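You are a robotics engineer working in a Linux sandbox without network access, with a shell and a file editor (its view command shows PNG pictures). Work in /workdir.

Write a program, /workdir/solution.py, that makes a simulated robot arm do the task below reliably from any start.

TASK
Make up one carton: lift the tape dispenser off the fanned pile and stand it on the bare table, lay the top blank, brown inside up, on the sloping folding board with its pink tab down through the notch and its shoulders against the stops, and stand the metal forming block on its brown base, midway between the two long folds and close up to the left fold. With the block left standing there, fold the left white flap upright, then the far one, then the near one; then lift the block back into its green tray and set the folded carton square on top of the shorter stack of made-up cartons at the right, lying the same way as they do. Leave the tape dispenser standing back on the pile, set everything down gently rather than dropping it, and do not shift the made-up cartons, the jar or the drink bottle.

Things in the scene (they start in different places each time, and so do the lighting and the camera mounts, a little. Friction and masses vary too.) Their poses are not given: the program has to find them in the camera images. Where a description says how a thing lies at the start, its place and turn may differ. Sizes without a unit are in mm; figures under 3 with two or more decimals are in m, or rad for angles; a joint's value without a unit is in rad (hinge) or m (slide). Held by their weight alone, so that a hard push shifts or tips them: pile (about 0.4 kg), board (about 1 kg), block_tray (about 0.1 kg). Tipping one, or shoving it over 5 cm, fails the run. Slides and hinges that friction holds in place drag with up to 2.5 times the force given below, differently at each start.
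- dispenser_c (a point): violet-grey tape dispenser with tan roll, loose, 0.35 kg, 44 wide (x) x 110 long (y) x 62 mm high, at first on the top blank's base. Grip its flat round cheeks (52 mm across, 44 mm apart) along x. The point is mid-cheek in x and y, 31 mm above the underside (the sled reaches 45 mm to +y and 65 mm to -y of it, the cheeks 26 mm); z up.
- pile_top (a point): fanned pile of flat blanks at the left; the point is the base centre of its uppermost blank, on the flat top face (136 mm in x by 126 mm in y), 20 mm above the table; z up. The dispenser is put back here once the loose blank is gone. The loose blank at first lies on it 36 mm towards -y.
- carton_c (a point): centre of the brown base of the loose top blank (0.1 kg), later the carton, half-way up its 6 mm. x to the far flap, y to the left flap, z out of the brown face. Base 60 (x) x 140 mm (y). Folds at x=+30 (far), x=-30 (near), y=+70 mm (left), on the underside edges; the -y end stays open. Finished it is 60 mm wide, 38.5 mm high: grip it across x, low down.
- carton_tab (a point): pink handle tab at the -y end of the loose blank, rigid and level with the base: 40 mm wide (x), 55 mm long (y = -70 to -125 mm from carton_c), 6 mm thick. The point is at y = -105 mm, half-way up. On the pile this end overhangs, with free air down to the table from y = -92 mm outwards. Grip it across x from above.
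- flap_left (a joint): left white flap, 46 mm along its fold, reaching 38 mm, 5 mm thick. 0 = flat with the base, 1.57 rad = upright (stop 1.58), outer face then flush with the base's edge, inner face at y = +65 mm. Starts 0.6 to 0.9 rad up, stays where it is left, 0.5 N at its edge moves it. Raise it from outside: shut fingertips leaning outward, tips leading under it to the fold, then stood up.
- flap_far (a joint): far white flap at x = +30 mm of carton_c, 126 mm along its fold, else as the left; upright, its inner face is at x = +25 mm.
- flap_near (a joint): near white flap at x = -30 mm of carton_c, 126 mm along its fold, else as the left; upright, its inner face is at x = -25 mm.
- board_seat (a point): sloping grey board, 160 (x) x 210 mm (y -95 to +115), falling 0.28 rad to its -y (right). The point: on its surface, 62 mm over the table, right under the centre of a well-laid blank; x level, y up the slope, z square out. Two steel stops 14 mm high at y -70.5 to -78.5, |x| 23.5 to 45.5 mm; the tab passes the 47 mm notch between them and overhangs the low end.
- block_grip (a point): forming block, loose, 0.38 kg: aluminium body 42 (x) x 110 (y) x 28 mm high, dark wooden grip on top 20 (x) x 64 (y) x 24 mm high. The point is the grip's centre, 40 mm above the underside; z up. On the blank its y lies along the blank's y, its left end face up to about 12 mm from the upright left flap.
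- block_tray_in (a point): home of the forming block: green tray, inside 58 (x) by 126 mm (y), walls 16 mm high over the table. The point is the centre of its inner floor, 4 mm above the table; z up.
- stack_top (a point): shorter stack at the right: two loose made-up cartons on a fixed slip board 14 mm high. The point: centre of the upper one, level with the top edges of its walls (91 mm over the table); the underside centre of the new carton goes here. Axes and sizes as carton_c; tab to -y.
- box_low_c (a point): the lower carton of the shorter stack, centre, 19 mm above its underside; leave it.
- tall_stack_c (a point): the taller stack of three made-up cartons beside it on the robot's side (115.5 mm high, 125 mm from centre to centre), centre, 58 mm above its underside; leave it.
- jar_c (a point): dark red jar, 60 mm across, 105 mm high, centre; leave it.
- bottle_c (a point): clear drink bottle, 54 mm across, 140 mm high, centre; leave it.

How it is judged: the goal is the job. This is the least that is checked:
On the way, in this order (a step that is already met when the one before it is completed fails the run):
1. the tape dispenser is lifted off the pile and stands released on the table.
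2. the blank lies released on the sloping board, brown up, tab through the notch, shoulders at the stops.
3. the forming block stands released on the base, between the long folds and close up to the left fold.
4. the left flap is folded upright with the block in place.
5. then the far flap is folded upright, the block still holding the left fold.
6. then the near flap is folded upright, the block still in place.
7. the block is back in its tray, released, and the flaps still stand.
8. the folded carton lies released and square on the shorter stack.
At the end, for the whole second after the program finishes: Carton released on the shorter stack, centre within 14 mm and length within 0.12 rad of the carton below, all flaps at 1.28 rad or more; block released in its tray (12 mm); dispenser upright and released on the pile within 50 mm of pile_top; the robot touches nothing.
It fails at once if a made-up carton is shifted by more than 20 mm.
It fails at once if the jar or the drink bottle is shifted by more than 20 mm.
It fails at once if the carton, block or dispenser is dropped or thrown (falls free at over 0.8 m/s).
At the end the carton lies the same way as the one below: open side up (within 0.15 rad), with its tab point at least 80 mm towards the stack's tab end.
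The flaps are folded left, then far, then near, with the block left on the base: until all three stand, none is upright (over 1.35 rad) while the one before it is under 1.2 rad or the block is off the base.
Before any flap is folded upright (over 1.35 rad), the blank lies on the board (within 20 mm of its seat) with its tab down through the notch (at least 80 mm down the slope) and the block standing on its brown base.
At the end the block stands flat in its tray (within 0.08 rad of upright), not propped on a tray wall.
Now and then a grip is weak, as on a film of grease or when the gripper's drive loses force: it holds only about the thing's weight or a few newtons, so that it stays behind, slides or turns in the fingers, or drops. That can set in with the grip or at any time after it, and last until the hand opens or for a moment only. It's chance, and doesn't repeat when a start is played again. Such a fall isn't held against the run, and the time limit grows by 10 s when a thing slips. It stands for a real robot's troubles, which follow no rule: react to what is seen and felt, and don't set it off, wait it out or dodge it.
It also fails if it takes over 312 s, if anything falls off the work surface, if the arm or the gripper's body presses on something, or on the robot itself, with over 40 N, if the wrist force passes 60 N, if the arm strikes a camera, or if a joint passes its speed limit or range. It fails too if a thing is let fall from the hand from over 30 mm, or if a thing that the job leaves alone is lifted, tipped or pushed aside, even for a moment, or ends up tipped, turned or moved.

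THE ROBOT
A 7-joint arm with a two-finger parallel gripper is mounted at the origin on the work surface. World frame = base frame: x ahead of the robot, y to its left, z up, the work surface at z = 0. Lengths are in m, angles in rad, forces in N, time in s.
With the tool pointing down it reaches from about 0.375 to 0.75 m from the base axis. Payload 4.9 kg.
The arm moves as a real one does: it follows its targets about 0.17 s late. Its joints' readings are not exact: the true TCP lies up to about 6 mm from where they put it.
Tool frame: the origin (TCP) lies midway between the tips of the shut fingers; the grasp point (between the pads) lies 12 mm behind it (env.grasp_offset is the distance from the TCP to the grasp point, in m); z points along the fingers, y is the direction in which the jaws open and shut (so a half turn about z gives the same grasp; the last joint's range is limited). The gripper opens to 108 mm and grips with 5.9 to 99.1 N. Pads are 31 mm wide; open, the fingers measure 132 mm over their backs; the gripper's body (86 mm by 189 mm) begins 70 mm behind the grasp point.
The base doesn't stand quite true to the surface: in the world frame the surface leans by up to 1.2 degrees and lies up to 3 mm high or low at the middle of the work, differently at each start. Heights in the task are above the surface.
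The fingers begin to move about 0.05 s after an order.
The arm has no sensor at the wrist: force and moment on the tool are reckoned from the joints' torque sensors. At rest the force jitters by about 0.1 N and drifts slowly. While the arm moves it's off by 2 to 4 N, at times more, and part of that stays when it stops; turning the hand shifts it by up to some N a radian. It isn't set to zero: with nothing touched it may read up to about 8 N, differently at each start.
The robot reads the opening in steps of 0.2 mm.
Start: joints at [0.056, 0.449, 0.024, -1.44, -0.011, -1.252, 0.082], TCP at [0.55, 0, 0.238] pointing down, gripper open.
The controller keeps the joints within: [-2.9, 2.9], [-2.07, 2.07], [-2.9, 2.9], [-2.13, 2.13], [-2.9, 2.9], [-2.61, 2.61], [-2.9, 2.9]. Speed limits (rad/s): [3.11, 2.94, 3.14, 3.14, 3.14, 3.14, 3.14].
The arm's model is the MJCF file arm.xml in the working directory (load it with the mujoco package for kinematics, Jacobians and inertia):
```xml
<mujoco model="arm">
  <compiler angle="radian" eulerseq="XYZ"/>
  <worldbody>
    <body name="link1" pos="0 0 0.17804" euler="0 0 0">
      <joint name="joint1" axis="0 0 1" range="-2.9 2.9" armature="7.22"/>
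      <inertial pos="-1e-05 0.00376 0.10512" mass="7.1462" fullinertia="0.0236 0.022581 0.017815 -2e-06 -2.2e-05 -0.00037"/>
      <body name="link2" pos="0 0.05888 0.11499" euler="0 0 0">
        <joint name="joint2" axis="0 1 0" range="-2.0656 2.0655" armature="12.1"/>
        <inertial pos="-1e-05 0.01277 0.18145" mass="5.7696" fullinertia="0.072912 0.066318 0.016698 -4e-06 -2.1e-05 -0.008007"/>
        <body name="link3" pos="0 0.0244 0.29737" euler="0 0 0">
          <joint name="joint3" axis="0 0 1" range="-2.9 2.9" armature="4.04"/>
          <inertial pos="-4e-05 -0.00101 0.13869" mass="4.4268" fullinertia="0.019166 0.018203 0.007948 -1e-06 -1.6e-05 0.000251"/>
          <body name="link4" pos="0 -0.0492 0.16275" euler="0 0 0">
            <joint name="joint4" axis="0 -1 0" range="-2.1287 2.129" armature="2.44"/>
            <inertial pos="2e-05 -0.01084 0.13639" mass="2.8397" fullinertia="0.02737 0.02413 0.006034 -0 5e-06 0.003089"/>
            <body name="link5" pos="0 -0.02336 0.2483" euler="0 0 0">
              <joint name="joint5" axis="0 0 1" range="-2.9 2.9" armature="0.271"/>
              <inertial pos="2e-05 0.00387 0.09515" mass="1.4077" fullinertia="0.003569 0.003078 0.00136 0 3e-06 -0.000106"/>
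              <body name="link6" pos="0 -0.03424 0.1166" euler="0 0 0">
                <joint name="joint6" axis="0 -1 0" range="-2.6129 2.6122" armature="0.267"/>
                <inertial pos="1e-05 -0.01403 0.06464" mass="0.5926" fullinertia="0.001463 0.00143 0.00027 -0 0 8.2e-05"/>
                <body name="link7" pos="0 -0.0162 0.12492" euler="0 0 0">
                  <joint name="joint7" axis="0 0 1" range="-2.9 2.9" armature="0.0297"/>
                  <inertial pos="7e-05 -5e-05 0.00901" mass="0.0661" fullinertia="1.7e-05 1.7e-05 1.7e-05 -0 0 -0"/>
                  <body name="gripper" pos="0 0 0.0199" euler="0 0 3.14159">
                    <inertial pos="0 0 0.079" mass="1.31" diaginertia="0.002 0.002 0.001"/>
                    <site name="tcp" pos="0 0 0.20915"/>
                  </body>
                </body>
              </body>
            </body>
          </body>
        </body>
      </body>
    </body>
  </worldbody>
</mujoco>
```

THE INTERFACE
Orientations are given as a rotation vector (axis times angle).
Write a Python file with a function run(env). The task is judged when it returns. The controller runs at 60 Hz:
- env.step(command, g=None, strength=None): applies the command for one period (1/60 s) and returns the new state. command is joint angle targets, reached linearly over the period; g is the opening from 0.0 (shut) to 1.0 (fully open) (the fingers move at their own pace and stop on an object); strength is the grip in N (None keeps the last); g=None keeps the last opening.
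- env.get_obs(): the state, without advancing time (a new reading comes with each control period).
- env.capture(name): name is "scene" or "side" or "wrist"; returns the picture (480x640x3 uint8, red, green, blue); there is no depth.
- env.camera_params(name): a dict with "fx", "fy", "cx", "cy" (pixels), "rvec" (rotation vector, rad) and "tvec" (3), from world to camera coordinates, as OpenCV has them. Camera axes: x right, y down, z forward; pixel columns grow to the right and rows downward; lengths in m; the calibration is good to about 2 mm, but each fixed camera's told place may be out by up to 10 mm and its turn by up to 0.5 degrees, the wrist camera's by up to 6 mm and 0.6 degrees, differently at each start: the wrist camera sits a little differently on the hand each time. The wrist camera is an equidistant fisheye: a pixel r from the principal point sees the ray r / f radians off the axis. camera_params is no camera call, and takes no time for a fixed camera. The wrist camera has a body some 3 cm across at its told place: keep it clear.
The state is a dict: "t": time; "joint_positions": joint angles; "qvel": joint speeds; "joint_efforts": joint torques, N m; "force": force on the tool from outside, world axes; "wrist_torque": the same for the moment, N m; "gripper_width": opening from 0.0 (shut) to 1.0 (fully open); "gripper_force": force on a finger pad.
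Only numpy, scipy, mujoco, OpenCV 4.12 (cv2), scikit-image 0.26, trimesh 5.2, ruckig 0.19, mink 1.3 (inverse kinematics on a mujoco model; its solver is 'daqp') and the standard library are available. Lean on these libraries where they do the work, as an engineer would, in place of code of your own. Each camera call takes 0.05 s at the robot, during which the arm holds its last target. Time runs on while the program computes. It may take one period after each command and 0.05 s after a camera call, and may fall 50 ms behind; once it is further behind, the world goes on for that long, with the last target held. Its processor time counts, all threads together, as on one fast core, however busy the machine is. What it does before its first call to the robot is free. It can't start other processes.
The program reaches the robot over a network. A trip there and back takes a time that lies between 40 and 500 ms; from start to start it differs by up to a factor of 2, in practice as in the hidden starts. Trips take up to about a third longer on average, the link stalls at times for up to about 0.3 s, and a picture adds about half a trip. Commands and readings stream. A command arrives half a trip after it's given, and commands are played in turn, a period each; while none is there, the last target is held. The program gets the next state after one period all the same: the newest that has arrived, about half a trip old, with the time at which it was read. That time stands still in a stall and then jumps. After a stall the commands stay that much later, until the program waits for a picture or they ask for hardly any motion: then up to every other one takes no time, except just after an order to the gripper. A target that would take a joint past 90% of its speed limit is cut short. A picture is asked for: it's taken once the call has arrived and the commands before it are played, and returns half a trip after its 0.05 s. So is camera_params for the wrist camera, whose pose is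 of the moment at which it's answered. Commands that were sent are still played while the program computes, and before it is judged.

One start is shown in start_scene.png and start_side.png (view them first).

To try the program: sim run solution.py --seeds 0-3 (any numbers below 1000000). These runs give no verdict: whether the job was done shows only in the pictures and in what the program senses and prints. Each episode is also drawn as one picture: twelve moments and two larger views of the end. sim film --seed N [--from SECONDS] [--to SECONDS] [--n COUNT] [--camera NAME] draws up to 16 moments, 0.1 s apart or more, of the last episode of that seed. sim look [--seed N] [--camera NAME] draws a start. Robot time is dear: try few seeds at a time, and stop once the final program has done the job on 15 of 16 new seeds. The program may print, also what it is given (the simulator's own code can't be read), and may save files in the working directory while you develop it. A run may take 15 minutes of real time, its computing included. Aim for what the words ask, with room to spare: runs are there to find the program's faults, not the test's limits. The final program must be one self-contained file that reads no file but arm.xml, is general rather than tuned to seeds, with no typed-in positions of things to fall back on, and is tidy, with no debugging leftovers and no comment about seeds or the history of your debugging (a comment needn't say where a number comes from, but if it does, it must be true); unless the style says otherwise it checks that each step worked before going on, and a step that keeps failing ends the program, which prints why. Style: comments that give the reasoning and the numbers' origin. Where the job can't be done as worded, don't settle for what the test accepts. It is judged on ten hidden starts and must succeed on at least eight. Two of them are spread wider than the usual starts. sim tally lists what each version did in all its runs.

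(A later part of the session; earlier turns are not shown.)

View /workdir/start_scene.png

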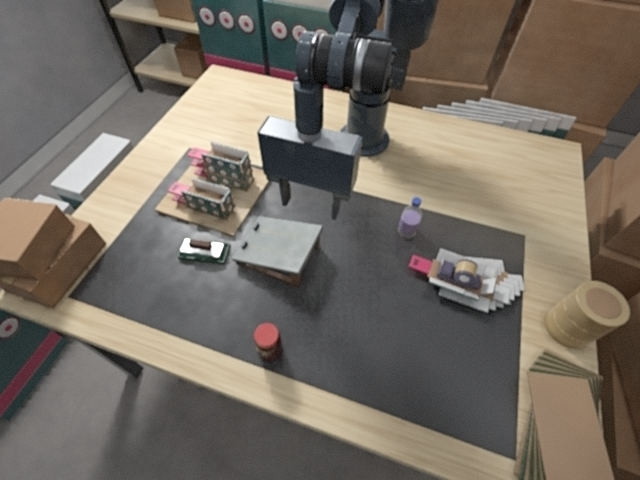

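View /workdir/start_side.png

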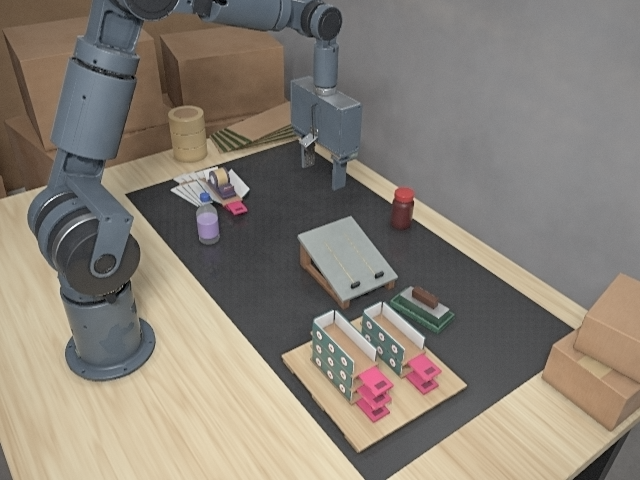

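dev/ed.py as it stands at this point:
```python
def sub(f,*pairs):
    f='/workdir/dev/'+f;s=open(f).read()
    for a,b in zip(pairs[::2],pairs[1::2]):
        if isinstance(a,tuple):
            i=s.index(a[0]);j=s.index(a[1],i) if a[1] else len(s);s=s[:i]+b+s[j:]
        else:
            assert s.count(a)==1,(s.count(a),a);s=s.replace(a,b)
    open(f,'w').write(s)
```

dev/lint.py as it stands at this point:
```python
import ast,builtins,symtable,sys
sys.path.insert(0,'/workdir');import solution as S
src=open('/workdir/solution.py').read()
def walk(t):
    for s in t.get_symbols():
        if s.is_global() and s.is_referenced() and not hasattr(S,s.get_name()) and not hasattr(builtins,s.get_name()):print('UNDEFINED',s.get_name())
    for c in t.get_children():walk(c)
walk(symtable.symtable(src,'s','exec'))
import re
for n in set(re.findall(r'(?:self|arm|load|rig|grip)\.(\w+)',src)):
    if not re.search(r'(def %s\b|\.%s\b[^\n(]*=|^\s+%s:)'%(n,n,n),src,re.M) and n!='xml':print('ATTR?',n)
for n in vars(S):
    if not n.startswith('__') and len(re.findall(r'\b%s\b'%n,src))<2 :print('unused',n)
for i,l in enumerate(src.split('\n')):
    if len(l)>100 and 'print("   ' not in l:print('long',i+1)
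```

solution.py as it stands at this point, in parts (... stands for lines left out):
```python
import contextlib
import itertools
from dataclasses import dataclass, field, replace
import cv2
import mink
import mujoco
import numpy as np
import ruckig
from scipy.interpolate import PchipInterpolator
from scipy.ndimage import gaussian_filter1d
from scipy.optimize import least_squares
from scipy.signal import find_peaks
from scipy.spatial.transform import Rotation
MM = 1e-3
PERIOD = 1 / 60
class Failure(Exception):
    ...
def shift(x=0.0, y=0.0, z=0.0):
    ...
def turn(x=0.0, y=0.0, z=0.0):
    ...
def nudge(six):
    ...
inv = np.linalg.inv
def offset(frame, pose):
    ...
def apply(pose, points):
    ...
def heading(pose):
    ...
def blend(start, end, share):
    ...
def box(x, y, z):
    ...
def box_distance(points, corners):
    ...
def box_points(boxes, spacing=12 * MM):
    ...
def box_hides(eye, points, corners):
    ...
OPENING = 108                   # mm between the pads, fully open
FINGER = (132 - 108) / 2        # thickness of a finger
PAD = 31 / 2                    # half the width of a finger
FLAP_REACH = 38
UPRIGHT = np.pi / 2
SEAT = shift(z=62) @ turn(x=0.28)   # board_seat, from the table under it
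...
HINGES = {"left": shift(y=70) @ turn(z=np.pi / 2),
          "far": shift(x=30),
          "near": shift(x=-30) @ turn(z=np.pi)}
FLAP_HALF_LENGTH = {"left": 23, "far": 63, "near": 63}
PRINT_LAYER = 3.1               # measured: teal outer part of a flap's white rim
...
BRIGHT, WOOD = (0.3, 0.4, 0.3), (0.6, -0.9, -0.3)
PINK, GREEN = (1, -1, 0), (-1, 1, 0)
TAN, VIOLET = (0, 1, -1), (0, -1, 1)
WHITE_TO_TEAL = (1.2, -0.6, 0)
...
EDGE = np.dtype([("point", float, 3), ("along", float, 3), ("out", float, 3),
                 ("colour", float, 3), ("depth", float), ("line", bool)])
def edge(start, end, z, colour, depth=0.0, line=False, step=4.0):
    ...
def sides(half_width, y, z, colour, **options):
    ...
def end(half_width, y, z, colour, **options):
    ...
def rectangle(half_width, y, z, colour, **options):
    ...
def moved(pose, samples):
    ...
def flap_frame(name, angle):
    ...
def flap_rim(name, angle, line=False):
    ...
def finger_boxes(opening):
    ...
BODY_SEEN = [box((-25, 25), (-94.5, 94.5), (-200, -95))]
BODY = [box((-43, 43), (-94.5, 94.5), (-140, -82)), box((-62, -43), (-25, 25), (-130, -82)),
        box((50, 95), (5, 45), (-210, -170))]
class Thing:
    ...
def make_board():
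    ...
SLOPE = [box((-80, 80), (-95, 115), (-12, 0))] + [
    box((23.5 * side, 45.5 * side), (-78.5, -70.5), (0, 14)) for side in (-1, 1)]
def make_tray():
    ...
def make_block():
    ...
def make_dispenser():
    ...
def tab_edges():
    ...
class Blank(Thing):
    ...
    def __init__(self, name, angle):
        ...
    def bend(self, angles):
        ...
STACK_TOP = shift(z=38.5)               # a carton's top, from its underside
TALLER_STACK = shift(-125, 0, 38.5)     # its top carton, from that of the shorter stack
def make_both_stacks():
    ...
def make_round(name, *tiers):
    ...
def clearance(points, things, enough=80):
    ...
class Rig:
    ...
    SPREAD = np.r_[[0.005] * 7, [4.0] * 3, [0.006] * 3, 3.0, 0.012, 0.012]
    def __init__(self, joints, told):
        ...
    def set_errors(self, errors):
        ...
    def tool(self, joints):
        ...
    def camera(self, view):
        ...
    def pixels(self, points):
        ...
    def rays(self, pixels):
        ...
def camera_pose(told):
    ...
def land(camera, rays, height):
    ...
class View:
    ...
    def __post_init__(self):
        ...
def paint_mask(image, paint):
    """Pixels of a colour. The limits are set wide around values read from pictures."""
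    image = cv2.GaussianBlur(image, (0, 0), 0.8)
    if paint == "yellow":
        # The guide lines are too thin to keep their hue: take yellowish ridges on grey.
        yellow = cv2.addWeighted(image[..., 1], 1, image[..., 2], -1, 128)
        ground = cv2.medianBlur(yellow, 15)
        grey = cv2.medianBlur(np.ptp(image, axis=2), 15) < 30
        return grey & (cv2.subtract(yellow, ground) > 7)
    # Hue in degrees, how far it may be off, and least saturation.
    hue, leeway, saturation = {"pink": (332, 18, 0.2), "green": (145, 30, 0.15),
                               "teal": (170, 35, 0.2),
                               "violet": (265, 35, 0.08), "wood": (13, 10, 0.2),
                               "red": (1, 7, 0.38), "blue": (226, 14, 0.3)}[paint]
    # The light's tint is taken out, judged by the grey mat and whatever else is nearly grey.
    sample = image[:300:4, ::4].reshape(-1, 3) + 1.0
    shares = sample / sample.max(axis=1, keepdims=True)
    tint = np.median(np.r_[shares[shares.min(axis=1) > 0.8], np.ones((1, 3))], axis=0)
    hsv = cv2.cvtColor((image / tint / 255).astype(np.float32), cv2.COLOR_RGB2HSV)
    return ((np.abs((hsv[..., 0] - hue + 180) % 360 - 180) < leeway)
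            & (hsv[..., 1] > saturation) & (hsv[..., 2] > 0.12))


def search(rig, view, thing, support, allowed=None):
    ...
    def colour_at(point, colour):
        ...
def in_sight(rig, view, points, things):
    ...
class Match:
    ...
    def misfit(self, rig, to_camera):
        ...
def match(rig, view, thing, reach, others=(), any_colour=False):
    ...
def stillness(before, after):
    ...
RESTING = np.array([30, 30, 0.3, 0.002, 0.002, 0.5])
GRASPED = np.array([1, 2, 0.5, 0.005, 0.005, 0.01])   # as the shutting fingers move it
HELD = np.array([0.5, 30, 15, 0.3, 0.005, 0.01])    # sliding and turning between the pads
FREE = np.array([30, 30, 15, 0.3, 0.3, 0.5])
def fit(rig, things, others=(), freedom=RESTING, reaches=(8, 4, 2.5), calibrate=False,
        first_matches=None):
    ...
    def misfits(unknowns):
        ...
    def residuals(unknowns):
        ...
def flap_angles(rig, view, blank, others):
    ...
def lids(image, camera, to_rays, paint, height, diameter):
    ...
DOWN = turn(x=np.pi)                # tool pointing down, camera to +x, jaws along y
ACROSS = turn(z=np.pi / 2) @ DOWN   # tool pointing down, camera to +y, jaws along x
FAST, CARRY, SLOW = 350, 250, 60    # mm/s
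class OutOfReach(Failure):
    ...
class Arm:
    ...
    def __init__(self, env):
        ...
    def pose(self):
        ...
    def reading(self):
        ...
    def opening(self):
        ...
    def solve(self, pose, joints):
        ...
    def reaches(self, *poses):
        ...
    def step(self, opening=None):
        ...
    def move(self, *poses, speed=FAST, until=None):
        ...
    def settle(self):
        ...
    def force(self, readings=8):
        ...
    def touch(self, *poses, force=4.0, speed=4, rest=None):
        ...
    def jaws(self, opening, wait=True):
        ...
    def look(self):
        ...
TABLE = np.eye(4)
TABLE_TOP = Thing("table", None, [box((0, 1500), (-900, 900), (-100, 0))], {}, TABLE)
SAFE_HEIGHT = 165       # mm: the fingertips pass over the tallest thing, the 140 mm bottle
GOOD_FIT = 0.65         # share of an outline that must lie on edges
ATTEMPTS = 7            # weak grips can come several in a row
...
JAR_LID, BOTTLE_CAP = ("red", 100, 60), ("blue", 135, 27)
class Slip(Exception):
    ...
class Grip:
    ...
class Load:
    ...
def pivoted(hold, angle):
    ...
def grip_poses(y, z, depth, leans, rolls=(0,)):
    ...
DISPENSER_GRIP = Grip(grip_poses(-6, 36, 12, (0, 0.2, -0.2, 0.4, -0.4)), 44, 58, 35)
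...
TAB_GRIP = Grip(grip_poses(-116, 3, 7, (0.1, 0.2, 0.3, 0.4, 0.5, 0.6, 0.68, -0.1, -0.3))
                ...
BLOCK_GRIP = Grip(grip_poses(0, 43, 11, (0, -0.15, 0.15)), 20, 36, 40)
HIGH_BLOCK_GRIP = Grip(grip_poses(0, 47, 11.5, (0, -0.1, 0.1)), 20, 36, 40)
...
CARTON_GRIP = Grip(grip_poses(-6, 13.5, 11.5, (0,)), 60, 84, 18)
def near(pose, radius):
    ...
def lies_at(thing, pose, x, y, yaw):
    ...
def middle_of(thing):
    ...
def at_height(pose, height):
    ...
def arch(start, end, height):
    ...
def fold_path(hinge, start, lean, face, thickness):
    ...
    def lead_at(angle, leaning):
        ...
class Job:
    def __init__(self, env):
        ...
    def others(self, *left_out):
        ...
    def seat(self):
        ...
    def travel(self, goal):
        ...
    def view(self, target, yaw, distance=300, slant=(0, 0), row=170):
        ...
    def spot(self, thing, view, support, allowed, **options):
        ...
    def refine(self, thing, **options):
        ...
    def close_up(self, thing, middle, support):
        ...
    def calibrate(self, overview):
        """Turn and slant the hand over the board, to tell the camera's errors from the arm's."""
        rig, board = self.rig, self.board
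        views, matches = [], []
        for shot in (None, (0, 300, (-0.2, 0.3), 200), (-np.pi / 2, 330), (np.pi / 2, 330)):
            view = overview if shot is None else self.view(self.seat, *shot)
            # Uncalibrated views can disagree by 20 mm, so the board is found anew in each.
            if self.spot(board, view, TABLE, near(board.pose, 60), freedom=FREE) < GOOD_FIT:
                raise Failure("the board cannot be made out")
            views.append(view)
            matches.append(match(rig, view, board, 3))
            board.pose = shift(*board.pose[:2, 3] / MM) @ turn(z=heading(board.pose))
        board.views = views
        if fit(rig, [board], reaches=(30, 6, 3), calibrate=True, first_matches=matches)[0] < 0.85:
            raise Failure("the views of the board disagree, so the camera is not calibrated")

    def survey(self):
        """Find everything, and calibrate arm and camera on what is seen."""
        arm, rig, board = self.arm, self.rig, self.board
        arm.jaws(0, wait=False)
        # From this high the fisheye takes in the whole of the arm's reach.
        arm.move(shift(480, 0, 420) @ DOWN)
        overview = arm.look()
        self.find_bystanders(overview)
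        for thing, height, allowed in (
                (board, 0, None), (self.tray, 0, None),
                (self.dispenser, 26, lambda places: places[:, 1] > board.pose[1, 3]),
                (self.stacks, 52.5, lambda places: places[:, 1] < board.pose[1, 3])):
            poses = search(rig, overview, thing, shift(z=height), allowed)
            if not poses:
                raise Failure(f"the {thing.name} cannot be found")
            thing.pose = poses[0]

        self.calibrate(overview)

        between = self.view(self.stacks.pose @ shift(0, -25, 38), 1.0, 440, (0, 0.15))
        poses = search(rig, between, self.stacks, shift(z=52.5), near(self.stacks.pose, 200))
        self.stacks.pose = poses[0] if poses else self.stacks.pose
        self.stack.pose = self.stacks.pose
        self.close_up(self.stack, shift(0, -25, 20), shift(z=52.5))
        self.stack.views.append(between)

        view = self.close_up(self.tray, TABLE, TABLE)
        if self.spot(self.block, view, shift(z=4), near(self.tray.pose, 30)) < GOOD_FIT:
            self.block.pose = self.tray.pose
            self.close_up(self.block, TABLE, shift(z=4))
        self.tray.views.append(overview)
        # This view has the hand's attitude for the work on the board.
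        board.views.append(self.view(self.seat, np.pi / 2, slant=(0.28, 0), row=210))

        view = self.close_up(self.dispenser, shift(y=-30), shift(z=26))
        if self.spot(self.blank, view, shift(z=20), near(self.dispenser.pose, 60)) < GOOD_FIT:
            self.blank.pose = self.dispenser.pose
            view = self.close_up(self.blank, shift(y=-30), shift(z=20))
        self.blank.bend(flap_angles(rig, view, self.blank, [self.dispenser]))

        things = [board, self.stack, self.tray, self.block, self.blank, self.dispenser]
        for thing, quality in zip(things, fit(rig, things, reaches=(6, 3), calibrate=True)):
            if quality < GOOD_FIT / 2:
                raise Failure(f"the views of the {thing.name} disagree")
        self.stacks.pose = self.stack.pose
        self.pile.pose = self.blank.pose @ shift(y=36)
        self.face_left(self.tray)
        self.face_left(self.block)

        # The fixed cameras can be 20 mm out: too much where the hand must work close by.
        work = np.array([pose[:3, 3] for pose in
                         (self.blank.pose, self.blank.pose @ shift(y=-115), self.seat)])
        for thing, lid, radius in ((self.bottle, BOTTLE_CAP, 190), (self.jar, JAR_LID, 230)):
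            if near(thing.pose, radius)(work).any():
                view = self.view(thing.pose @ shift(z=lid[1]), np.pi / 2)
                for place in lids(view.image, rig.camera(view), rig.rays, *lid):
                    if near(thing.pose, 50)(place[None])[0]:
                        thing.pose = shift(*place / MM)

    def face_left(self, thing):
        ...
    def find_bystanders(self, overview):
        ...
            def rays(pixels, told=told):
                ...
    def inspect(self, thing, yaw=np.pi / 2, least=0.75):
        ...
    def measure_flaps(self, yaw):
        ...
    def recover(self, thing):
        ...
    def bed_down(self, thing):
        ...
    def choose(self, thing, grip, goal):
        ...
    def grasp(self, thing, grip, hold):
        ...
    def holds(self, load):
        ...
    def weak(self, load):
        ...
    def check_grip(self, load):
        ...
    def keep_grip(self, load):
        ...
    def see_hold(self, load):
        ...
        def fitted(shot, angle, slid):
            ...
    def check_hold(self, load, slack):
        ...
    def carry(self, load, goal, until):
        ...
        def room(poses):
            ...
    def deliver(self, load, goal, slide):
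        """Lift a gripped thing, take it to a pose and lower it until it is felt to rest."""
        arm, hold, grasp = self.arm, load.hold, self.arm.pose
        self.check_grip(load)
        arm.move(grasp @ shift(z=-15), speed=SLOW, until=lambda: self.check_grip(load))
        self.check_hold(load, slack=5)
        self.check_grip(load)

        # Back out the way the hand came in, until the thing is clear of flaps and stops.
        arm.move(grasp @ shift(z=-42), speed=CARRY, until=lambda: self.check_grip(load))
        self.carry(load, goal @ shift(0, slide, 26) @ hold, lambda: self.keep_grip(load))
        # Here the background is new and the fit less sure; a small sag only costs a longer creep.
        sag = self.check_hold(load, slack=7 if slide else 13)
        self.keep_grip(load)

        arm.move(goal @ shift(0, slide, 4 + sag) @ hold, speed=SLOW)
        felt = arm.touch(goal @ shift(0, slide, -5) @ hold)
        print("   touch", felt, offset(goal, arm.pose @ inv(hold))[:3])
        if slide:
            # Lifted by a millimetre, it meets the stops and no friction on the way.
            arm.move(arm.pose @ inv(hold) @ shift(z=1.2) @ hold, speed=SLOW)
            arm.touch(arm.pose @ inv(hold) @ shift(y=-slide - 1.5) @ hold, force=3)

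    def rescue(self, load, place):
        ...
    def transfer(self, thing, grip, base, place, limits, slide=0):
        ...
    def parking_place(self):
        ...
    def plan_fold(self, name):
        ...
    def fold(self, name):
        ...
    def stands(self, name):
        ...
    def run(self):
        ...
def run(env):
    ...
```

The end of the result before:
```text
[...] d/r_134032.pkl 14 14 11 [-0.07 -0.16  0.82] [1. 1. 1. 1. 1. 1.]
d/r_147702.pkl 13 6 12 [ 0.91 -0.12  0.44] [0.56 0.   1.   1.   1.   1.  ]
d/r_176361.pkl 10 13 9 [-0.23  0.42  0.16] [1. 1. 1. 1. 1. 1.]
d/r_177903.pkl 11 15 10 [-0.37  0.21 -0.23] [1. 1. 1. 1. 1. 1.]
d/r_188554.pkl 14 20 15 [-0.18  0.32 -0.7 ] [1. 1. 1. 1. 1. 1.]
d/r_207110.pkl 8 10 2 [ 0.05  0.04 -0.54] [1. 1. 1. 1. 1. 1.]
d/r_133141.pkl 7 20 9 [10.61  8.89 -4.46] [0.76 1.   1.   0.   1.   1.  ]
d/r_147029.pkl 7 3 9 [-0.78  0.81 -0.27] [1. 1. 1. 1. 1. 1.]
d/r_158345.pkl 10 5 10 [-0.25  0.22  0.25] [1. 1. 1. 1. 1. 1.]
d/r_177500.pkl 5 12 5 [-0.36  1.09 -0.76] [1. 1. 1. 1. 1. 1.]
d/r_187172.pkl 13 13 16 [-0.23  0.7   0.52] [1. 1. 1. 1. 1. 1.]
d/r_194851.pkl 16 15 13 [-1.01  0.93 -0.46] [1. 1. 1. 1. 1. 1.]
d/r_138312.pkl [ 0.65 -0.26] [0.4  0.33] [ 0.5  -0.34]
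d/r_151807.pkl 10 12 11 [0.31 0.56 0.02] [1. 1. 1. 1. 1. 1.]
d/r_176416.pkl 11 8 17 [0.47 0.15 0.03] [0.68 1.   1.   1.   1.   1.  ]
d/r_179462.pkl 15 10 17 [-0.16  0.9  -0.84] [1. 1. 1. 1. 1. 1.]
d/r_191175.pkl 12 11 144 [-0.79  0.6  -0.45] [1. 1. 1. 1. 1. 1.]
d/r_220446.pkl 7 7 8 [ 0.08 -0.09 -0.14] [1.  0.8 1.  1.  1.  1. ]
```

```bash
cd /workdir/dev; python - <<'E'
from ed import sub
sub('b_vision.py','(13, 10, 0.2)','(12, 12, 0.13)')
sub('d_job.py',('            if self.spot(board, view, TABLE','    def survey'),'''            rough = board.pose
            if self.spot(board, view, TABLE, near(rough, 60), freedom=FREE) > GOOD_FIT:
                views.append(view)
                matches.append(match(rig, view, board, 3))
            board.pose = rough
        board.views = views
        if len(views) < 3:
            raise Failure("the board cannot be made out")
        if fit(rig, [board], reaches=(30, 6, 3), calibrate=True, first_matches=matches)[0] < 0.8:
            raise Failure("the views of the board disagree, so the camera is not calibrated")

''','''        felt = arm.touch(goal @ shift(0, slide, -5) @ hold)
        print("   touch", felt,''','''        arm.touch(goal @ shift(0, slide, -7) @ hold)
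        print("   touch",''')
E
cat > mk.sh <<'E'
cd /workdir; cat dev/a_geom.py dev/b_vision.py dev/c_arm.py dev/d_job.py dev/z_log.py > dev/try.py
cat dev/a_geom.py dev/b_vision.py dev/c_arm.py dev/d_job.py | grep -v 'print("   ' > solution.py; python dev/lint.py
E
cat > show.sh <<'E'
grep -v -E "touch \[.* -?[01]\.[0-9]* *\]|fold (left|far|near) 0 0.[1-9]|drawn|printed:|flaps \[1.5[0-9]* +(0\.|1.5[0-9]* +0\.)" $* | awk '!/placed/ || /placed.*[ \[-][1-9][0-9]*\.[0-9]+ /' | cut -c1-175
E
cd ..; sh dev/mk.sh; sim run dev/try.py --seeds 144,134,20,21,22,23,24,25 > d/o2.txt; sh dev/show.sh d/o2.txt
```

```text
UNDEFINED side
ATTR? SPREAD
seed 144: ran (153.97 s, 5.35 s of it while the program computed)
  peaks (forces smoothed over 0.04 s; joint_speed as a share of its limit): {'wrist_N': 16.27, 'joint_speed': 0.47}
    key 133141
      25.6 fit [1.    0.983 1.    1.    0.915 0.988] [-0.028 -4.952  1.609  0.293 -0.305  5.786 -2.783  1.562  1.295 -6.878 -8.211 -4.811 -5.538 -1.638 -5.02   2.643]
      25.6 board(495 -89 0.06) tray(696 -164 -0.17) block(694 -162 -0.17) dispenser(401 376 -0.21) stacks(509 -345 -0.05) blank(398 362 -0.22) jar(834 47 0.00) bottle(290 221 
      45.6    hold blank 0.59 0.99 [-0.233  0.09   0.   ]
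      49.9    hold blank 0.51 0.98 [-0.199 -0.331 -0.003]
      97.8    flaps [1.55  1.565 1.571] [ 0.027 -1.346  0.013 -0.002  0.002 -0.002]
     118.2 the blank slipped: the fingers have lost force
     118.5    rescue -1.5040389444259048e-49
     122.4    placed blank [-47.538 249.495 -29.93    0.279   0.026   0.17 ]
     146.2    hold dispenser 0.49 0.98 [ 0.    -0.2   -0.001]
     152.2 done: the carton is made up and stacked
seed 134: ran (156.78 s, 4.72 s of it while the program computed)
  peaks (forces smoothed over 0.04 s; joint_speed as a share of its limit): {'wrist_N': 14.49, 'joint_speed': 0.48}
    key 138312
      26.2 fit [1.    0.967 0.974 1.    0.941 0.988] [-0.005 -8.565 -2.162  4.392  0.593  3.53  -2.7    3.196  3.    -3.05  -2.179 -0.073 -4.688  0.278 -8.202 -8.591]
      26.2 board(624 -63 -0.17) tray(664 -271 3.13) block(661 -272 -3.13) dispenser(397 328 0.16) stacks(502 -351 0.16) blank(401 313 0.18) jar(748 -67 0.00) bottle(273 210 0.
      41.5    hold dispenser 0.59 0.93 [ 0.305 -0.019  0.   ]
      67.1    placed blank [-0.029 -1.017 -0.04  -0.001  0.001 -0.003]
     104.6    flaps [1.55  1.565 1.571] [ 0.232 -1.488  0.083 -0.004  0.001  0.   ]
     148.6    hold dispenser 0.57 0.95 [-0.024 -0.096 -0.006]
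     154.8 done: the carton is made up and stacked
seed 20: ran (160.12 s, 6.51 s of it while the program computed)
  peaks (forces smoothed over 0.04 s; joint_speed as a share of its limit): {'wrist_N': 19.57, 'joint_speed': 0.47}
    key 158409
      29.6 fit [1.    1.    1.    1.    0.947 1.   ] [-0.013 -4.691 -2.932  3.906  0.527  3.006 -0.348 -1.522  0.06   0.388  5.098  3.415  0.563 -2.277 14.676  9.728]
      29.6 board(659 113 -0.07) tray(648 -186 -3.12) block(645 -184 -3.13) dispenser(477 336 0.03) stacks(488 -346 -0.16) blank(477 319 0.06) jar(798 -11 0.00) bottle(292 264 
      56.7    hold blank 0.54 1.0 [0.107 0.318 0.014]
      90.8    fold far 108 0.2
     106.6    flaps [1.565 1.565 1.565] [-0.081 -1.054  0.689 -0.003 -0.001 -0.001]
     128.7 lowfit blank [0.787]
     158.2 done: the carton is made up and stacked
seed 21: ran (144.58 s, 3.38 s of it while the program computed)
  peaks (forces smoothed over 0.04 s; joint_speed as a share of its limit): {'wrist_N': 12.29, 'joint_speed': 0.48}
    key 137145
      24.6 fit [1.    0.971 0.995 1.    0.919 0.988] [ -0.11   -5.039   3.335   0.324   0.31    5.276  -0.057  -0.19    1.24    0.323  -1.547  -5.715  -1.524  -1.152  10.382 -
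      24.6 board(458 -56 0.18) tray(668 -187 -0.02) block(664 -189 3.13) dispenser(613 274 -0.27) stacks(501 -335 0.10) blank(606 255 -0.28) jar(753 46 0.00) bottle(356 211 0.
      93.7    flaps [1.55  1.565 1.571] [-0.33  -1.092  0.783 -0.004 -0.     0.003]
      99.3 lowfit block [0.795]
     142.7 done: the carton is made up and stacked
seed 22: ran (146.62 s, 4.02 s of it while the program computed)
  peaks (forces smoothed over 0.04 s; joint_speed as a share of its limit): {'wrist_N': 17.94, 'joint_speed': 0.46}
    key 202354
      26.1 fit [0.979 0.971 0.985 1.    0.895 0.987] [ 0.075 -6.405  2.179  4.686  0.586  2.794  1.408 -1.635 -2.972 -3.349 -5.733 -0.977  2.345 -0.009  7.17  -6.525]
      26.1 board(681 8 -0.05) tray(674 -254 2.97) block(674 -252 2.99) dispenser(498 387 0.07) stacks(501 -340 0.05) blank(501 369 0.13) jar(815 73 0.00) bottle(283 260 0.00) 
      81.4    fold far 108 0.2
      96.6    flaps [1.565 1.565 1.571] [-0.576 -0.86   0.54  -0.002 -0.     0.005]
     106.4    hold block 0.55 0.84 [0. 0. 0.]
     138.7    hold dispenser 0.22 1.0 [ 0.    -4.191 -0.022]
     141.8    touch [0.022 0.145 4.703]
     144.9 done: the carton is made up and stacked
seed 23: ran (152.67 s, 4.3 s of it while the program computed)
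  peaks (forces smoothed over 0.04 s; joint_speed as a share of its limit): {'wrist_N': 11.85, 'joint_speed': 0.49}
    key 197314
      25.9 fit [0.977 0.967 1.    1.    0.939 1.   ] [ 0.089 -2.207  2.542  5.225 -0.392  3.369 -1.951 -1.059 -2.357  2.923  4.323 -3.027 -3.361 -2.203 12.384  4.261]
      25.9 board(545 77 0.05) tray(612 -180 -3.13) block(615 -177 -3.10) dispenser(528 352 -0.28) stacks(487 -336 0.16) blank(522 335 -0.26) jar(802 117 0.00) bottle(319 230 0
      46.8    hold blank 0.39 1.0 [0.058 0.    0.009]
      50.4    hold blank 0.38 1.0 [-0.061 -0.197  0.006]
      69.7    hold block 0.53 0.9 [ 0.771 -4.379  0.   ]
     100.4    flaps [1.565 1.565 1.571] [ 0.183 -0.991  0.422 -0.003 -0.002 -0.   ]
     144.3    hold dispenser 0.58 0.98 [ 0.    -0.329 -0.009]
     150.8 done: the carton is made up and stacked
seed 24: ran (146.44 s, 3.3 s of it while the program computed)
  peaks (forces smoothed over 0.04 s; joint_speed as a share of its limit): {'wrist_N': 13.05, 'joint_speed': 0.47}
    key 192304
      24.4 fit [1.    0.967 0.99  1.    0.951 0.976] [  0.104  -6.263  -3.244   4.431   0.066   2.828   0.446   3.176   4.32   -2.495  -3.471   4.365   0.981  -3.129 -13.115  
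      24.4 board(635 51 -0.05) tray(594 -153 -3.06) block(593 -157 0.10) dispenser(416 317 -0.05) stacks(477 -351 0.16) blank(414 295 -0.04) jar(823 134 0.00) bottle(290 252 0
      37.8    hold dispenser 0.51 0.9 [ 0.417 -0.606  0.005]
      96.6    flaps [1.55  1.571 1.571] [-0.358 -1.486  0.116 -0.004  0.001  0.001]
     102.1 lowfit block [0.75]
     106.3    hold block 0.54 0.95 [ 2.271 -0.073  0.006]
     138.4    hold dispenser 0.51 1.0 [ 0.     0.    -0.007]
     144.7 done: the carton is made up and stacked
seed 25: ran (160.0 s, 3.14 s of it while the program computed)
  peaks (forces smoothed over 0.04 s; joint_speed as a share of its limit): {'wrist_N': 14.85, 'joint_speed': 0.47}
    key 209535
      24.6 fit [0.988 0.975 1.    1.    0.901 0.988] [ -0.027  -9.231  -1.157   2.103   0.067   4.818   0.482   2.428  -3.947  -0.859  -5.211   5.422   1.873  -2.038   9.029 -
      24.6 board(590 -55 -0.09) tray(653 -270 -3.07) block(654 -270 -3.07) dispenser(553 265 -0.01) stacks(473 -386 -0.16) blank(554 251 -0.05) jar(736 -30 0.00) bottle(279 22
      65.0    hold block 0.17 0.87 [-0.058 -5.613  0.   ]
      65.0 the block slipped: it has moved 6 mm in the fingers
      65.3    hold block 0.17 0.87 [-0.053 -5.624  0.   ]
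      65.3    rescue 0.0
      71.5    placed block [  84.064 -218.984   -4.039   -0.28     0.023    0.167]
      78.7    hold block 0.53 1.0 [ 0.727 -1.897  0.036]
     108.9    flaps [1.55  1.565 1.571] [ 0.164 -1.356  0.3   -0.002 -0.002  0.   ]
     114.7 lowfit block [0.744]
     119.0    hold block 0.49 0.9 [0.    0.    0.003]
     152.1    hold dispenser 0.55 0.98 [-0.034  0.     0.   ]
     158.2 done: the carton is made up and stacked
8 run
```

```bash
cd /workdir; wc -l solution.py; sed -n 1,520p solution.py
```

```bash
cd /workdir; sed -n 521,930p solution.py
```

```bash
cd /workdir; sed -n 931,1250p solution.py
```

```bash
cd /workdir; sed -n '1251,$p' solution.py; cat dev/mc.py
```

```text
1456 solution.py
import contextlib
import itertools
from dataclasses import dataclass, field, replace

import cv2
import mink
import mujoco
import numpy as np
import ruckig
from scipy.interpolate import PchipInterpolator
from scipy.ndimage import gaussian_filter1d
from scipy.optimize import least_squares
from scipy.signal import find_peaks
from scipy.spatial.transform import Rotation

MM = 1e-3
PERIOD = 1 / 60


class Failure(Exception):
    """A step cannot be done; the message says why."""


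# ------------------------------------------------------------------ geometry
# Poses are 4x4 matrices in m. Shapes and offsets are written in mm, as in the task.

def shift(x=0.0, y=0.0, z=0.0):
    """Translation, given in mm."""
    pose = np.eye(4)
    pose[:3, 3] = x * MM, y * MM, z * MM
    return pose


def turn(x=0.0, y=0.0, z=0.0):
    """Rotation, given as a rotation vector."""
    pose = np.eye(4)
    pose[:3, :3] = cv2.Rodrigues(np.array([x, y, z], float))[0]
    return pose


def nudge(six):
    """Pose from a translation (mm) and a rotation vector."""
    return shift(*six[:3]) @ turn(*six[3:])


inv = np.linalg.inv


def offset(frame, pose):
    """Translation (mm) and rotation vector of a pose as seen from a frame."""
    seen = inv(frame) @ pose
    return np.r_[seen[:3, 3] / MM, Rotation.from_matrix(seen[:3, :3]).as_rotvec()]


def apply(pose, points):
    return points @ pose[:3, :3].T + pose[:3, 3]


def heading(pose):
    return np.arctan2(pose[1, 0], pose[0, 0])


def blend(start, end, share):
    """The pose a share of the way from one pose to another.

    The heading never passes through +-pi, which the last joint could not follow.
    """
    first, last = heading(start), heading(end)
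    slants = [turn(z=-heading(pose)) @ shift(*-pose[:3, 3] / MM) @ pose for pose in (start, end)]
    return (shift(*(start + share * (end - start))[:3, 3] / MM)
            @ turn(z=first + share * (last - first)) @ slants[0] @ nudge(share * offset(*slants)))


def box(x, y, z):
    """Lower and upper corner (m) of a box, from three ranges in mm."""
    return np.sort(np.array([x, y, z], float).T, axis=0) * MM


def box_distance(points, corners):
    """Signed distance of points from a box: negative inside."""
    beyond = np.maximum(corners[0] - points, points - corners[1])
    return np.linalg.norm(np.maximum(beyond, 0), axis=1) + np.minimum(beyond.max(axis=1), 0)


def box_points(boxes, spacing=12 * MM):
    """Points spread over the surfaces of boxes."""
    clouds = []
    for corners in boxes:
        axes = [np.linspace(low, high, int((high - low) / spacing) + 2) for low, high in corners.T]
        grid = np.stack(np.meshgrid(*axes), axis=-1).reshape(-1, 3)
        clouds.append(grid[box_distance(grid, corners) > -1e-6])
    return np.concatenate(clouds)


def box_hides(eye, points, corners):
    """Which points a box hides from an eye. It is shrunk so as not to hide its own edges."""
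    cuts = (corners + [[0.6 * MM], [-0.6 * MM]] - eye)[:, None] / (points - eye + 1e-12)
    enter, leave = cuts.min(axis=0).max(axis=1), cuts.max(axis=0).min(axis=1)
    return (enter < leave) & (enter < 1) & (leave > 0)


# -------------------------------------------------------------------- shapes
# Sizes are the task's, unless marked as measured: those were read from wrist pictures.

OPENING = 108                   # mm between the pads, fully open
FINGER = (132 - 108) / 2        # thickness of a finger
PAD = 31 / 2                    # half the width of a finger
FLAP_REACH = 38
UPRIGHT = np.pi / 2
SEAT = shift(z=62) @ turn(x=0.28)   # board_seat, from the table under it
# Hinge frames on the blank's underside: x out of the carton, y along the fold.
HINGES = {"left": shift(y=70) @ turn(z=np.pi / 2),
          "far": shift(x=30),
          "near": shift(x=-30) @ turn(z=np.pi)}
FLAP_HALF_LENGTH = {"left": 23, "far": 63, "near": 63}
PRINT_LAYER = 3.1               # measured: teal outer part of a flap's white rim

# Weights on red, green and blue. Differences of channels ignore the grey mat and its glare.
BRIGHT, WOOD = (0.3, 0.4, 0.3), (0.6, -0.9, -0.3)
PINK, GREEN = (1, -1, 0), (-1, 1, 0)
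TAN, VIOLET = (0, 1, -1), (0, -1, 1)
WHITE_TO_TEAL = (1.2, -0.6, 0)

# One sample of an outline. `colour` falls across it towards `out`, or peaks on it if it is
# a `line`. Where the face below has the same colour, `depth` gives that face's height.
EDGE = np.dtype([("point", float, 3), ("along", float, 3), ("out", float, 3),
                 ("colour", float, 3), ("depth", float), ("line", bool)])


def edge(start, end, z, colour, depth=0.0, line=False, step=4.0):
    """Samples along a level edge, with the colour on its left as seen from above."""
    start, end = np.array([*start, z], float), np.array([*end, z], float)
    length = np.linalg.norm(end - start)
    along = (end - start) / length
    stations = np.linspace(2, length - 2, max(2, int(length / step)))
    samples = np.zeros(len(stations), EDGE)
    samples["point"] = (start + stations[:, None] * along) * MM
    samples["along"], samples["out"] = along, np.cross(along, (0, 0, 1))
    samples["colour"], samples["depth"], samples["line"] = colour, depth * MM, line
    return samples


def sides(half_width, y, z, colour, **options):
    """The two edges at x = +-half_width."""
    return np.r_[edge((half_width, y[0]), (half_width, y[1]), z, colour, **options),
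                 edge((-half_width, y[1]), (-half_width, y[0]), z, colour, **options)]


def end(half_width, y, z, colour, **options):
    """An edge across x, with the colour on the side of the origin."""
    x = np.sign(y) * half_width
    return edge((x, y), (-x, y), z, colour, **options)


def rectangle(half_width, y, z, colour, **options):
    return np.r_[sides(half_width, y, z, colour, **options),
                 end(half_width, y[0], z, colour, **options),
                 end(half_width, y[1], z, colour, **options)]


def moved(pose, samples):
    samples = samples.copy()
    samples["point"] = apply(pose, samples["point"])
    for direction in ("along", "out"):
        samples[direction] = samples[direction] @ pose[:3, :3].T
    return samples


def flap_frame(name, angle):
    """A flap's frame in the blank's: z from the fold to the free edge, x out of its outer face."""
    return HINGES[name] @ turn(y=UPRIGHT - angle)


def flap_rim(name, angle, line=False):
    """The white-to-teal boundary along a flap's free edge, or the teal as a line."""
    half, x = FLAP_HALF_LENGTH[name], -PRINT_LAYER / 2 if line else -PRINT_LAYER
    rim = edge((x, -half), (x, half), FLAP_REACH, GREEN if line else WHITE_TO_TEAL, line=line)
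    return moved(flap_frame(name, angle), rim)


def finger_boxes(opening):
    """The fingers and their carriages (measured), in the tool frame."""
    boxes = []
    for side in (-1, 1):
        pad = side * opening / 2
        boxes.append(box((-PAD, PAD), (pad, pad + side * FINGER), (-70, 0)))
        boxes.append(box((-18, 18), (pad, pad + side * 42), (-95, -70)))
    return boxes


# The gripper's body as the camera sees it (measured), and as it is kept clear of things:
# the task's box, the bracket on its back (measured) and the wrist camera.
BODY_SEEN = [box((-25, 25), (-94.5, 94.5), (-200, -95))]
BODY = [box((-43, 43), (-94.5, 94.5), (-140, -82)), box((-62, -43), (-25, 25), (-130, -82)),
        box((50, 95), (5, 45), (-210, -170))]


@dataclass(eq=False)
class Thing:
    """A rigid shape, with its origin on its underside, and what is known of its pose."""
    name: str
    edges: np.ndarray           # outlines for the camera to fit
    boxes: list                 # solid parts, which hide things and must not be hit
    spots: dict                 # colours to search for, each with a point (mm) that has it
    pose: np.ndarray = None
    views: list = field(default_factory=list)


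def make_board():
    # The two yellow guide lines are measured.
    edges = np.r_[rectangle(80, (-95, 115), 0, BRIGHT, step=10),
                  sides(30, (-62, 66), 0.7, TAN, line=True)]
    # The bulk is a staircase just under the surface. The high end overhangs its rail and
    # legs (measured), and the blank's tab may lie under it.
    boxes = [box((-80, 80), (y, 92), (0, 61 + y * np.tan(0.28))) for y in range(-90, 90, 30)]
    boxes += [box((55 * side, 75 * side), (80, 105), (0, 80)) for side in (-1, 1)]
    return Thing("board", moved(SEAT, edges), boxes, {"yellow": (30, 0, 62)})


# The sloping plate (12 mm thick, measured) and its stops, in the seat's frame.
SLOPE = [box((-80, 80), (-95, 115), (-12, 0))] + [
    box((23.5 * side, 45.5 * side), (-78.5, -70.5), (0, 14)) for side in (-1, 1)]


def make_tray():
    # The walls' thickness of 4 mm is measured.
    return Thing("tray", rectangle(33, (-67, 67), 16, GREEN, depth=16),
                 [box((-33, 33), (-67, 67), (0, 16))], {"green": (30, 0, 16)})


def make_block():
    # Rounded edges make the bright top and the grip look a little smaller (measured).
    edges = np.r_[rectangle(20.8, (-55, 55), 28, BRIGHT),
                  sides(10, (-29, 29), 49, WOOD, depth=20),
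                  end(7, -32, 49, WOOD, depth=20), end(7, 32, 49, WOOD, depth=20)]
    boxes = [box((-21, 21), (-55, 55), (0, 28)), box((-10, 10), (-32, 32), (28, 52))]
    return Thing("block", edges, boxes, {"wood": (0, 0, 52)})


def make_dispenser():
    # Measured: the roll's width and radius, and the heights of its axle, the sled and the cutter.
    roll = [moved(shift(z=36) @ turn(x=angle), sides(16, (-4, 4), 26, TAN))
            for angle in np.linspace(-0.8, 0.8, 6)]
    edges = np.concatenate(roll + [end(15, 26, 36, TAN), end(15, -26, 36, TAN),
                                   sides(22, (-20, 20), 58, VIOLET, depth=58),
                                   sides(22, (26, 43), 14, VIOLET, depth=14),
                                   sides(22, (-62, -28), 14, VIOLET, depth=14),
                                   end(20, 44.6, 14, VIOLET, depth=14)])
    boxes = [box((-22, 22), (-65, 45), (0, 14)), box((-22, 22), (-22, 22), (0, 58)),
             box((-17, 17), (-62, -34), (0, 42))]
    return Thing("dispenser", edges, boxes, {"violet": (0, -47, 42)})


def tab_edges():
    # Next to the base, tabs lying underneath blur the outline, so the sides stop short.
    return np.r_[sides(20, (-125, -90), 6, PINK, depth=6, step=3),
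                 end(20, -125, 6, PINK, depth=6, step=3), end(20, -70, 6, TAN, step=3)]


class Blank(Thing):
    """A blank or carton, whose shape follows the angles of its flaps."""

    def __init__(self, name, angle):
        super().__init__(name, None, None, {"pink": (0, -85, 6)})
        self.flaps = dict.fromkeys(HINGES, angle)
        self.bend(self.flaps if angle == UPRIGHT else {})

    def bend(self, angles):
        """Set the known flap angles. Other flaps keep theirs as a guess, with no rim to fit."""
        self.known = dict(angles)
        self.flaps.update(angles)
        edges = [tab_edges()]
        self.boxes = [box((-30, 30), (-70, 70), (0, 6)), box((-20, 20), (-125, -70), (0, 6))]
        for name, angle in self.flaps.items():
            half = FLAP_HALF_LENGTH[name]
            if name != "left" and angle < 1.2:
                # Where the inner face of the 5 mm flap comes out of the 6 mm base; pictures
                # put that line 0.7 mm further in.
                x = min(0, (6 * np.cos(angle) - 5) / np.sin(angle)) - 0.7
                edges.append(moved(HINGES[name], edge((x, -half), (x, half), 6, TAN, step=6)))
            if name in self.known:
                edges.append(flap_rim(name, angle))
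            for reach in (12, 24):
                strip = box((-4, 0), (-half, half), (reach, reach + 12))
                self.boxes.append(np.sort(apply(flap_frame(name, angle), strip), axis=0))
        self.edges = np.concatenate(edges)


STACK_TOP = shift(z=38.5)               # a carton's top, from its underside
TALLER_STACK = shift(-125, 0, 38.5)     # its top carton, from that of the shorter stack


def make_both_stacks():
    """The stacks look alike, so they are searched for as a pair, by their teal rims."""
    top = np.concatenate([tab_edges()[::2]] + [flap_rim(name, UPRIGHT, True) for name in HINGES])
    boxes = [box((-30, 30), (-125, 70), (-52.5, 38.5)), box((-155, -95), (-125, 70), (-52.5, 77))]
    return Thing("stacks", np.r_[top, moved(TALLER_STACK, top)], boxes,
                 {"pink": (0, -85, 6), "teal": (0, 69, 38)})


def make_round(name, *tiers):
    """Upright cylinders, given by radius and height, each as four boxes that contain it."""
    return Thing(name, None, [box((-x * radius, x * radius), (-y * radius, y * radius), (0, height))
                              for x, y in ((1, 0.45), (0.9, 0.71), (0.71, 0.9), (0.45, 1))
                              for radius, height in tiers], {})


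def clearance(points, things, enough=80):
    """Least distance (mm) from points in the table frame to any of the things, up to `enough`."""
    least = enough * MM
    for thing in things:
        local, corners = apply(inv(thing.pose), points), np.concatenate(thing.boxes)
        local = local[box_distance(local, (corners.min(axis=0), corners.max(axis=0))) < least]
        for corners in thing.boxes:
            least = box_distance(local, corners).min(initial=least)
    return least / MM


# -------------------------------------------------------------------- vision

class Rig:
    """Kinematics of arm and wrist camera over the table, with their calibrated errors.

    All poses are in a frame that lies true on the table, so the base is what leans.
    """
    # Expected size of each error, going by the bounds that the task gives: joint readings
    # (rad), camera mount (mm, rad), base height (mm) and base lean (rad).
    SPREAD = np.r_[[0.005] * 7, [4.0] * 3, [0.006] * 3, 3.0, 0.012, 0.012]

    def __init__(self, joints, told):
        self.model = mujoco.MjModel.from_xml_path("arm.xml")
        self.data = mujoco.MjData(self.model)
        self.focal = np.array([told["fx"], told["fy"]])
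        self.centre = np.array([told["cx"], told["cy"]])
        self.told_mount = np.eye(4)
        self.set_errors(np.zeros(len(self.SPREAD)))
        self.told_mount = inv(self.tool(joints)) @ camera_pose(told)
        self.set_errors(self.errors)

    def set_errors(self, errors):
        self.errors = errors
        self.joint_errors = errors[:7]
        self.mount = self.told_mount @ nudge(errors[7:13])
        # The height error is given for the middle of the work, about 550 mm ahead.
        self.base = shift(550, 0, errors[13]) @ turn(*errors[14:]) @ shift(x=-550)

    def tool(self, joints):
        self.data.qpos[:] = joints + self.joint_errors
        mujoco.mj_kinematics(self.model, self.data)
        pose = np.eye(4)
        pose[:3, :3], pose[:3, 3] = self.data.site_xmat[0].reshape(3, 3), self.data.site_xpos[0]
        return self.base @ pose

    def camera(self, view):
        return self.tool(view.joints) @ self.mount

    def pixels(self, points):
        """Equidistant fisheye projection of points given in the camera's frame."""
        radius = np.hypot(points[..., 0], points[..., 1]) + 1e-9
        scale = np.arctan2(radius, points[..., 2]) / radius
        return points[..., :2] * scale[..., None] * self.focal + self.centre

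    def rays(self, pixels):
        angles = (pixels - self.centre) / self.focal
        off_axis = np.linalg.norm(angles, axis=1, keepdims=True)
        return np.hstack([angles * np.sinc(off_axis / np.pi), np.cos(off_axis)])


def camera_pose(told):
    return inv(shift(*np.asarray(told["tvec"]) / MM) @ turn(*told["rvec"]))


def land(camera, rays, height):
    """Where rays from a camera meet a level plane."""
    rays = rays @ camera[:3, :3].T
    return camera[:3, 3] + rays * ((height - camera[2, 3]) / np.minimum(rays[:, 2:], -1e-3))


@dataclass(eq=False)
class View:
    """A wrist picture with the joint readings and the opening (mm) at which it was taken."""
    image: np.ndarray
    joints: np.ndarray
    opening: float

    def __post_init__(self):
        self.smooth = cv2.GaussianBlur(self.image.astype(np.float32), (0, 0), 0.8)


def paint_mask(image, paint):
    """Pixels of a colour. The limits are set wide around values read from pictures."""
    image = cv2.GaussianBlur(image, (0, 0), 0.8)
    if paint == "yellow":
        # The guide lines are too thin to keep their hue: take yellowish ridges on grey.
        yellow = cv2.addWeighted(image[..., 1], 1, image[..., 2], -1, 128)
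        ground = cv2.medianBlur(yellow, 15)
        grey = cv2.medianBlur(np.ptp(image, axis=2), 15) < 30
        return grey & (cv2.subtract(yellow, ground) > 7)
    # Hue in degrees, how far it may be off, and least saturation.
    hue, leeway, saturation = {"pink": (332, 18, 0.2), "green": (145, 30, 0.15),
                               "teal": (170, 35, 0.2),
                               "violet": (265, 35, 0.08), "wood": (12, 12, 0.13),
                               "red": (1, 7, 0.38), "blue": (226, 14, 0.3)}[paint]
    # The light's tint is taken out, judged by the grey mat and whatever else is nearly grey.
    sample = image[:300:4, ::4].reshape(-1, 3) + 1.0
    shares = sample / sample.max(axis=1, keepdims=True)
    tint = np.median(np.r_[shares[shares.min(axis=1) > 0.8], np.ones((1, 3))], axis=0)
    hsv = cv2.cvtColor((image / tint / 255).astype(np.float32), cv2.COLOR_RGB2HSV)
    return ((np.abs((hsv[..., 0] - hue + 180) % 360 - 180) < leeway)
            & (hsv[..., 1] > saturation) & (hsv[..., 2] > 0.12))


def search(rig, view, thing, support, allowed=None):
    """The few likeliest rough poses of a thing standing, at any turn, on the xy plane of `support`.

    The thing's painted spots are tried on every patch of their paint, and each pose is scored
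    by the colour steps along the outline. `allowed` sifts the places that the thing may have.
    """
    camera = inv(support) @ rig.camera(view)
    angles = np.linspace(-np.pi, np.pi, 120, endpoint=False)
    turns = Rotation.from_rotvec(np.outer(angles, (0, 0, 1))).as_matrix()
    places, cell = [], 5 * MM
    for paint, spot in thing.spots.items():
        pixels = np.argwhere(paint_mask(view.image, paint))[:, ::-1]
        patches = land(camera, rig.rays(pixels), spot[2] * MM)
        patches = patches[np.linalg.norm(patches - camera[:3, 3], axis=1) < 0.9]
        patches[:, :2] = np.round(patches[:, :2] / cell) * cell
        patches = patches[np.unique(patches[:, 0] + 1j * patches[:, 1], return_index=True)[1]]
        places.append((patches[:, None] - turns @ spot * MM).reshape(-1, 3))
    place = np.concatenate(places)
    angle = np.arange(len(place)) % len(angles)
    if allowed is not None:
        keep = allowed(apply(support, place))
        place, angle = place[keep], angle[keep]
    if not len(place):
        return []
    score = np.zeros(len(place))

    def colour_at(point, colour):
        pixel = rig.pixels(apply(inv(camera), place + (turns @ point)[angle]))
        column, row = np.clip(pixel + 0.5, 0, (639, 479)).astype(int).T
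        return view.smooth[row, column] @ colour

    # A golden-ratio order spreads the samples around the outline, so that the worse
    # poses can be weeded out after every 15 samples.
    order = np.argsort(np.arange(len(thing.edges)) * 0.618034 % 1)
    for count, sample in enumerate(thing.edges[order], 1):
        point, out, colour = sample["point"], 3 * MM * sample["out"], sample["colour"]
        inside, outside = colour_at(point - out, colour), colour_at(point + out, colour)
        if sample["line"]:
            inside, outside = colour_at(point, colour), (inside + outside) / 2
        score += np.maximum(np.tanh((inside - outside) / 25), -0.5)
        if count % 15 == 0 and len(score) > 3000:
            keep = np.argpartition(-score, len(score) // 3)[:len(score) // 3]
            place, angle, score = place[keep], angle[keep], score[keep]
    poses = []
    while len(poses) < 4 and np.isfinite(score.max()):
        best = np.argmax(score)
        poses.append(support @ shift(*place[best] / MM) @ turn(z=angles[angle[best]]))
        score[np.linalg.norm(place - place[best], axis=1) < 7 * MM] = -np.inf
    return poses


def in_sight(rig, view, points, things):
    """Which points (table frame) are inside the picture and not hidden by hand or things."""
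    camera = rig.camera(view)
    pixels = rig.pixels(apply(inv(camera), points))
    seen = np.all((pixels > 6) & (pixels < (633, 473)), axis=1)
    hand = [corners + [[-2 * MM], [2 * MM]] for corners in finger_boxes(view.opening) + BODY_SEEN]
    for pose, boxes in [(rig.tool(view.joints), hand)] + [(t.pose, t.boxes) for t in things]:
        eye, local = apply(inv(pose), camera[:3, 3]), apply(inv(pose), points)
        for corners in boxes:
            seen &= ~box_hides(eye, local, corners)
    return seen


@dataclass
class Match:
    """The visible outline points of a thing, and the edges found for them in one view."""
    points: np.ndarray
    pixels: np.ndarray
    normals: np.ndarray
    found: np.ndarray

    def misfit(self, rig, to_camera):
        """Distance in pixels from each point that has an edge to that edge."""
        gap = rig.pixels(apply(to_camera, self.points)) - self.pixels
        return np.sum(gap * self.normals, axis=1)[self.found]


def match(rig, view, thing, reach, others=(), any_colour=False):
    """Look for each outline sample's edge within `reach` pixels of where it should be."""
    to_camera = inv(rig.camera(view)) @ thing.pose
    edges = thing.edges.copy()
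    side_shows = np.sum((inv(to_camera)[:3, 3] - edges["point"]) * edges["out"], axis=1) > 0
    edges["point"][:, 2] -= edges["depth"] * side_shows
    edges = edges[in_sight(rig, view, apply(thing.pose, edges["point"]), {thing, *others})]
    if not len(edges):
        return Match(np.zeros((0, 3)), np.zeros((0, 2)), np.zeros((0, 2)), np.zeros(0, bool))
    pixels, ahead, outside = (rig.pixels(apply(to_camera, edges["point"] + step))
                              for step in (0, MM * edges["along"], MM * edges["out"]))
    along = (ahead - pixels) / np.linalg.norm(ahead - pixels, axis=1, keepdims=True)
    normals = along[:, ::-1] * (1, -1)
    normals *= np.sign(np.sum(normals * (outside - pixels), axis=1, keepdims=True))

    stations = np.arange(-reach - 4, reach + 4.1, 0.5)
    strips = 0
    for aside in (-1.5, 0, 1.5):
        grid = (pixels + aside * along)[:, None] + stations[:, None] * normals[:, None]
        strips = strips + cv2.remap(view.smooth, grid.astype(np.float32), None, cv2.INTER_LINEAR,
                                    borderMode=cv2.BORDER_REPLICATE) / 3
    # The responses are in grey levels a pixel.
    if any_colour:
        response = 2 * np.linalg.norm(gaussian_filter1d(strips, 1.5, axis=1, order=1), axis=2)
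    else:
        profile = np.einsum("ijk,ik->ij", strips, edges["colour"])
        response = np.where(edges["line"][:, None], -8 * gaussian_filter1d(profile, 2.5, order=2),
                            -2 * gaussian_filter1d(profile, 1.5, order=1))
    nearness = np.where(np.abs(stations) <= reach, 1 - 0.5 * (stations / reach) ** 2, 0)
    peak = np.clip(np.argmax(response * nearness, axis=1), 1, len(stations) - 2)
```

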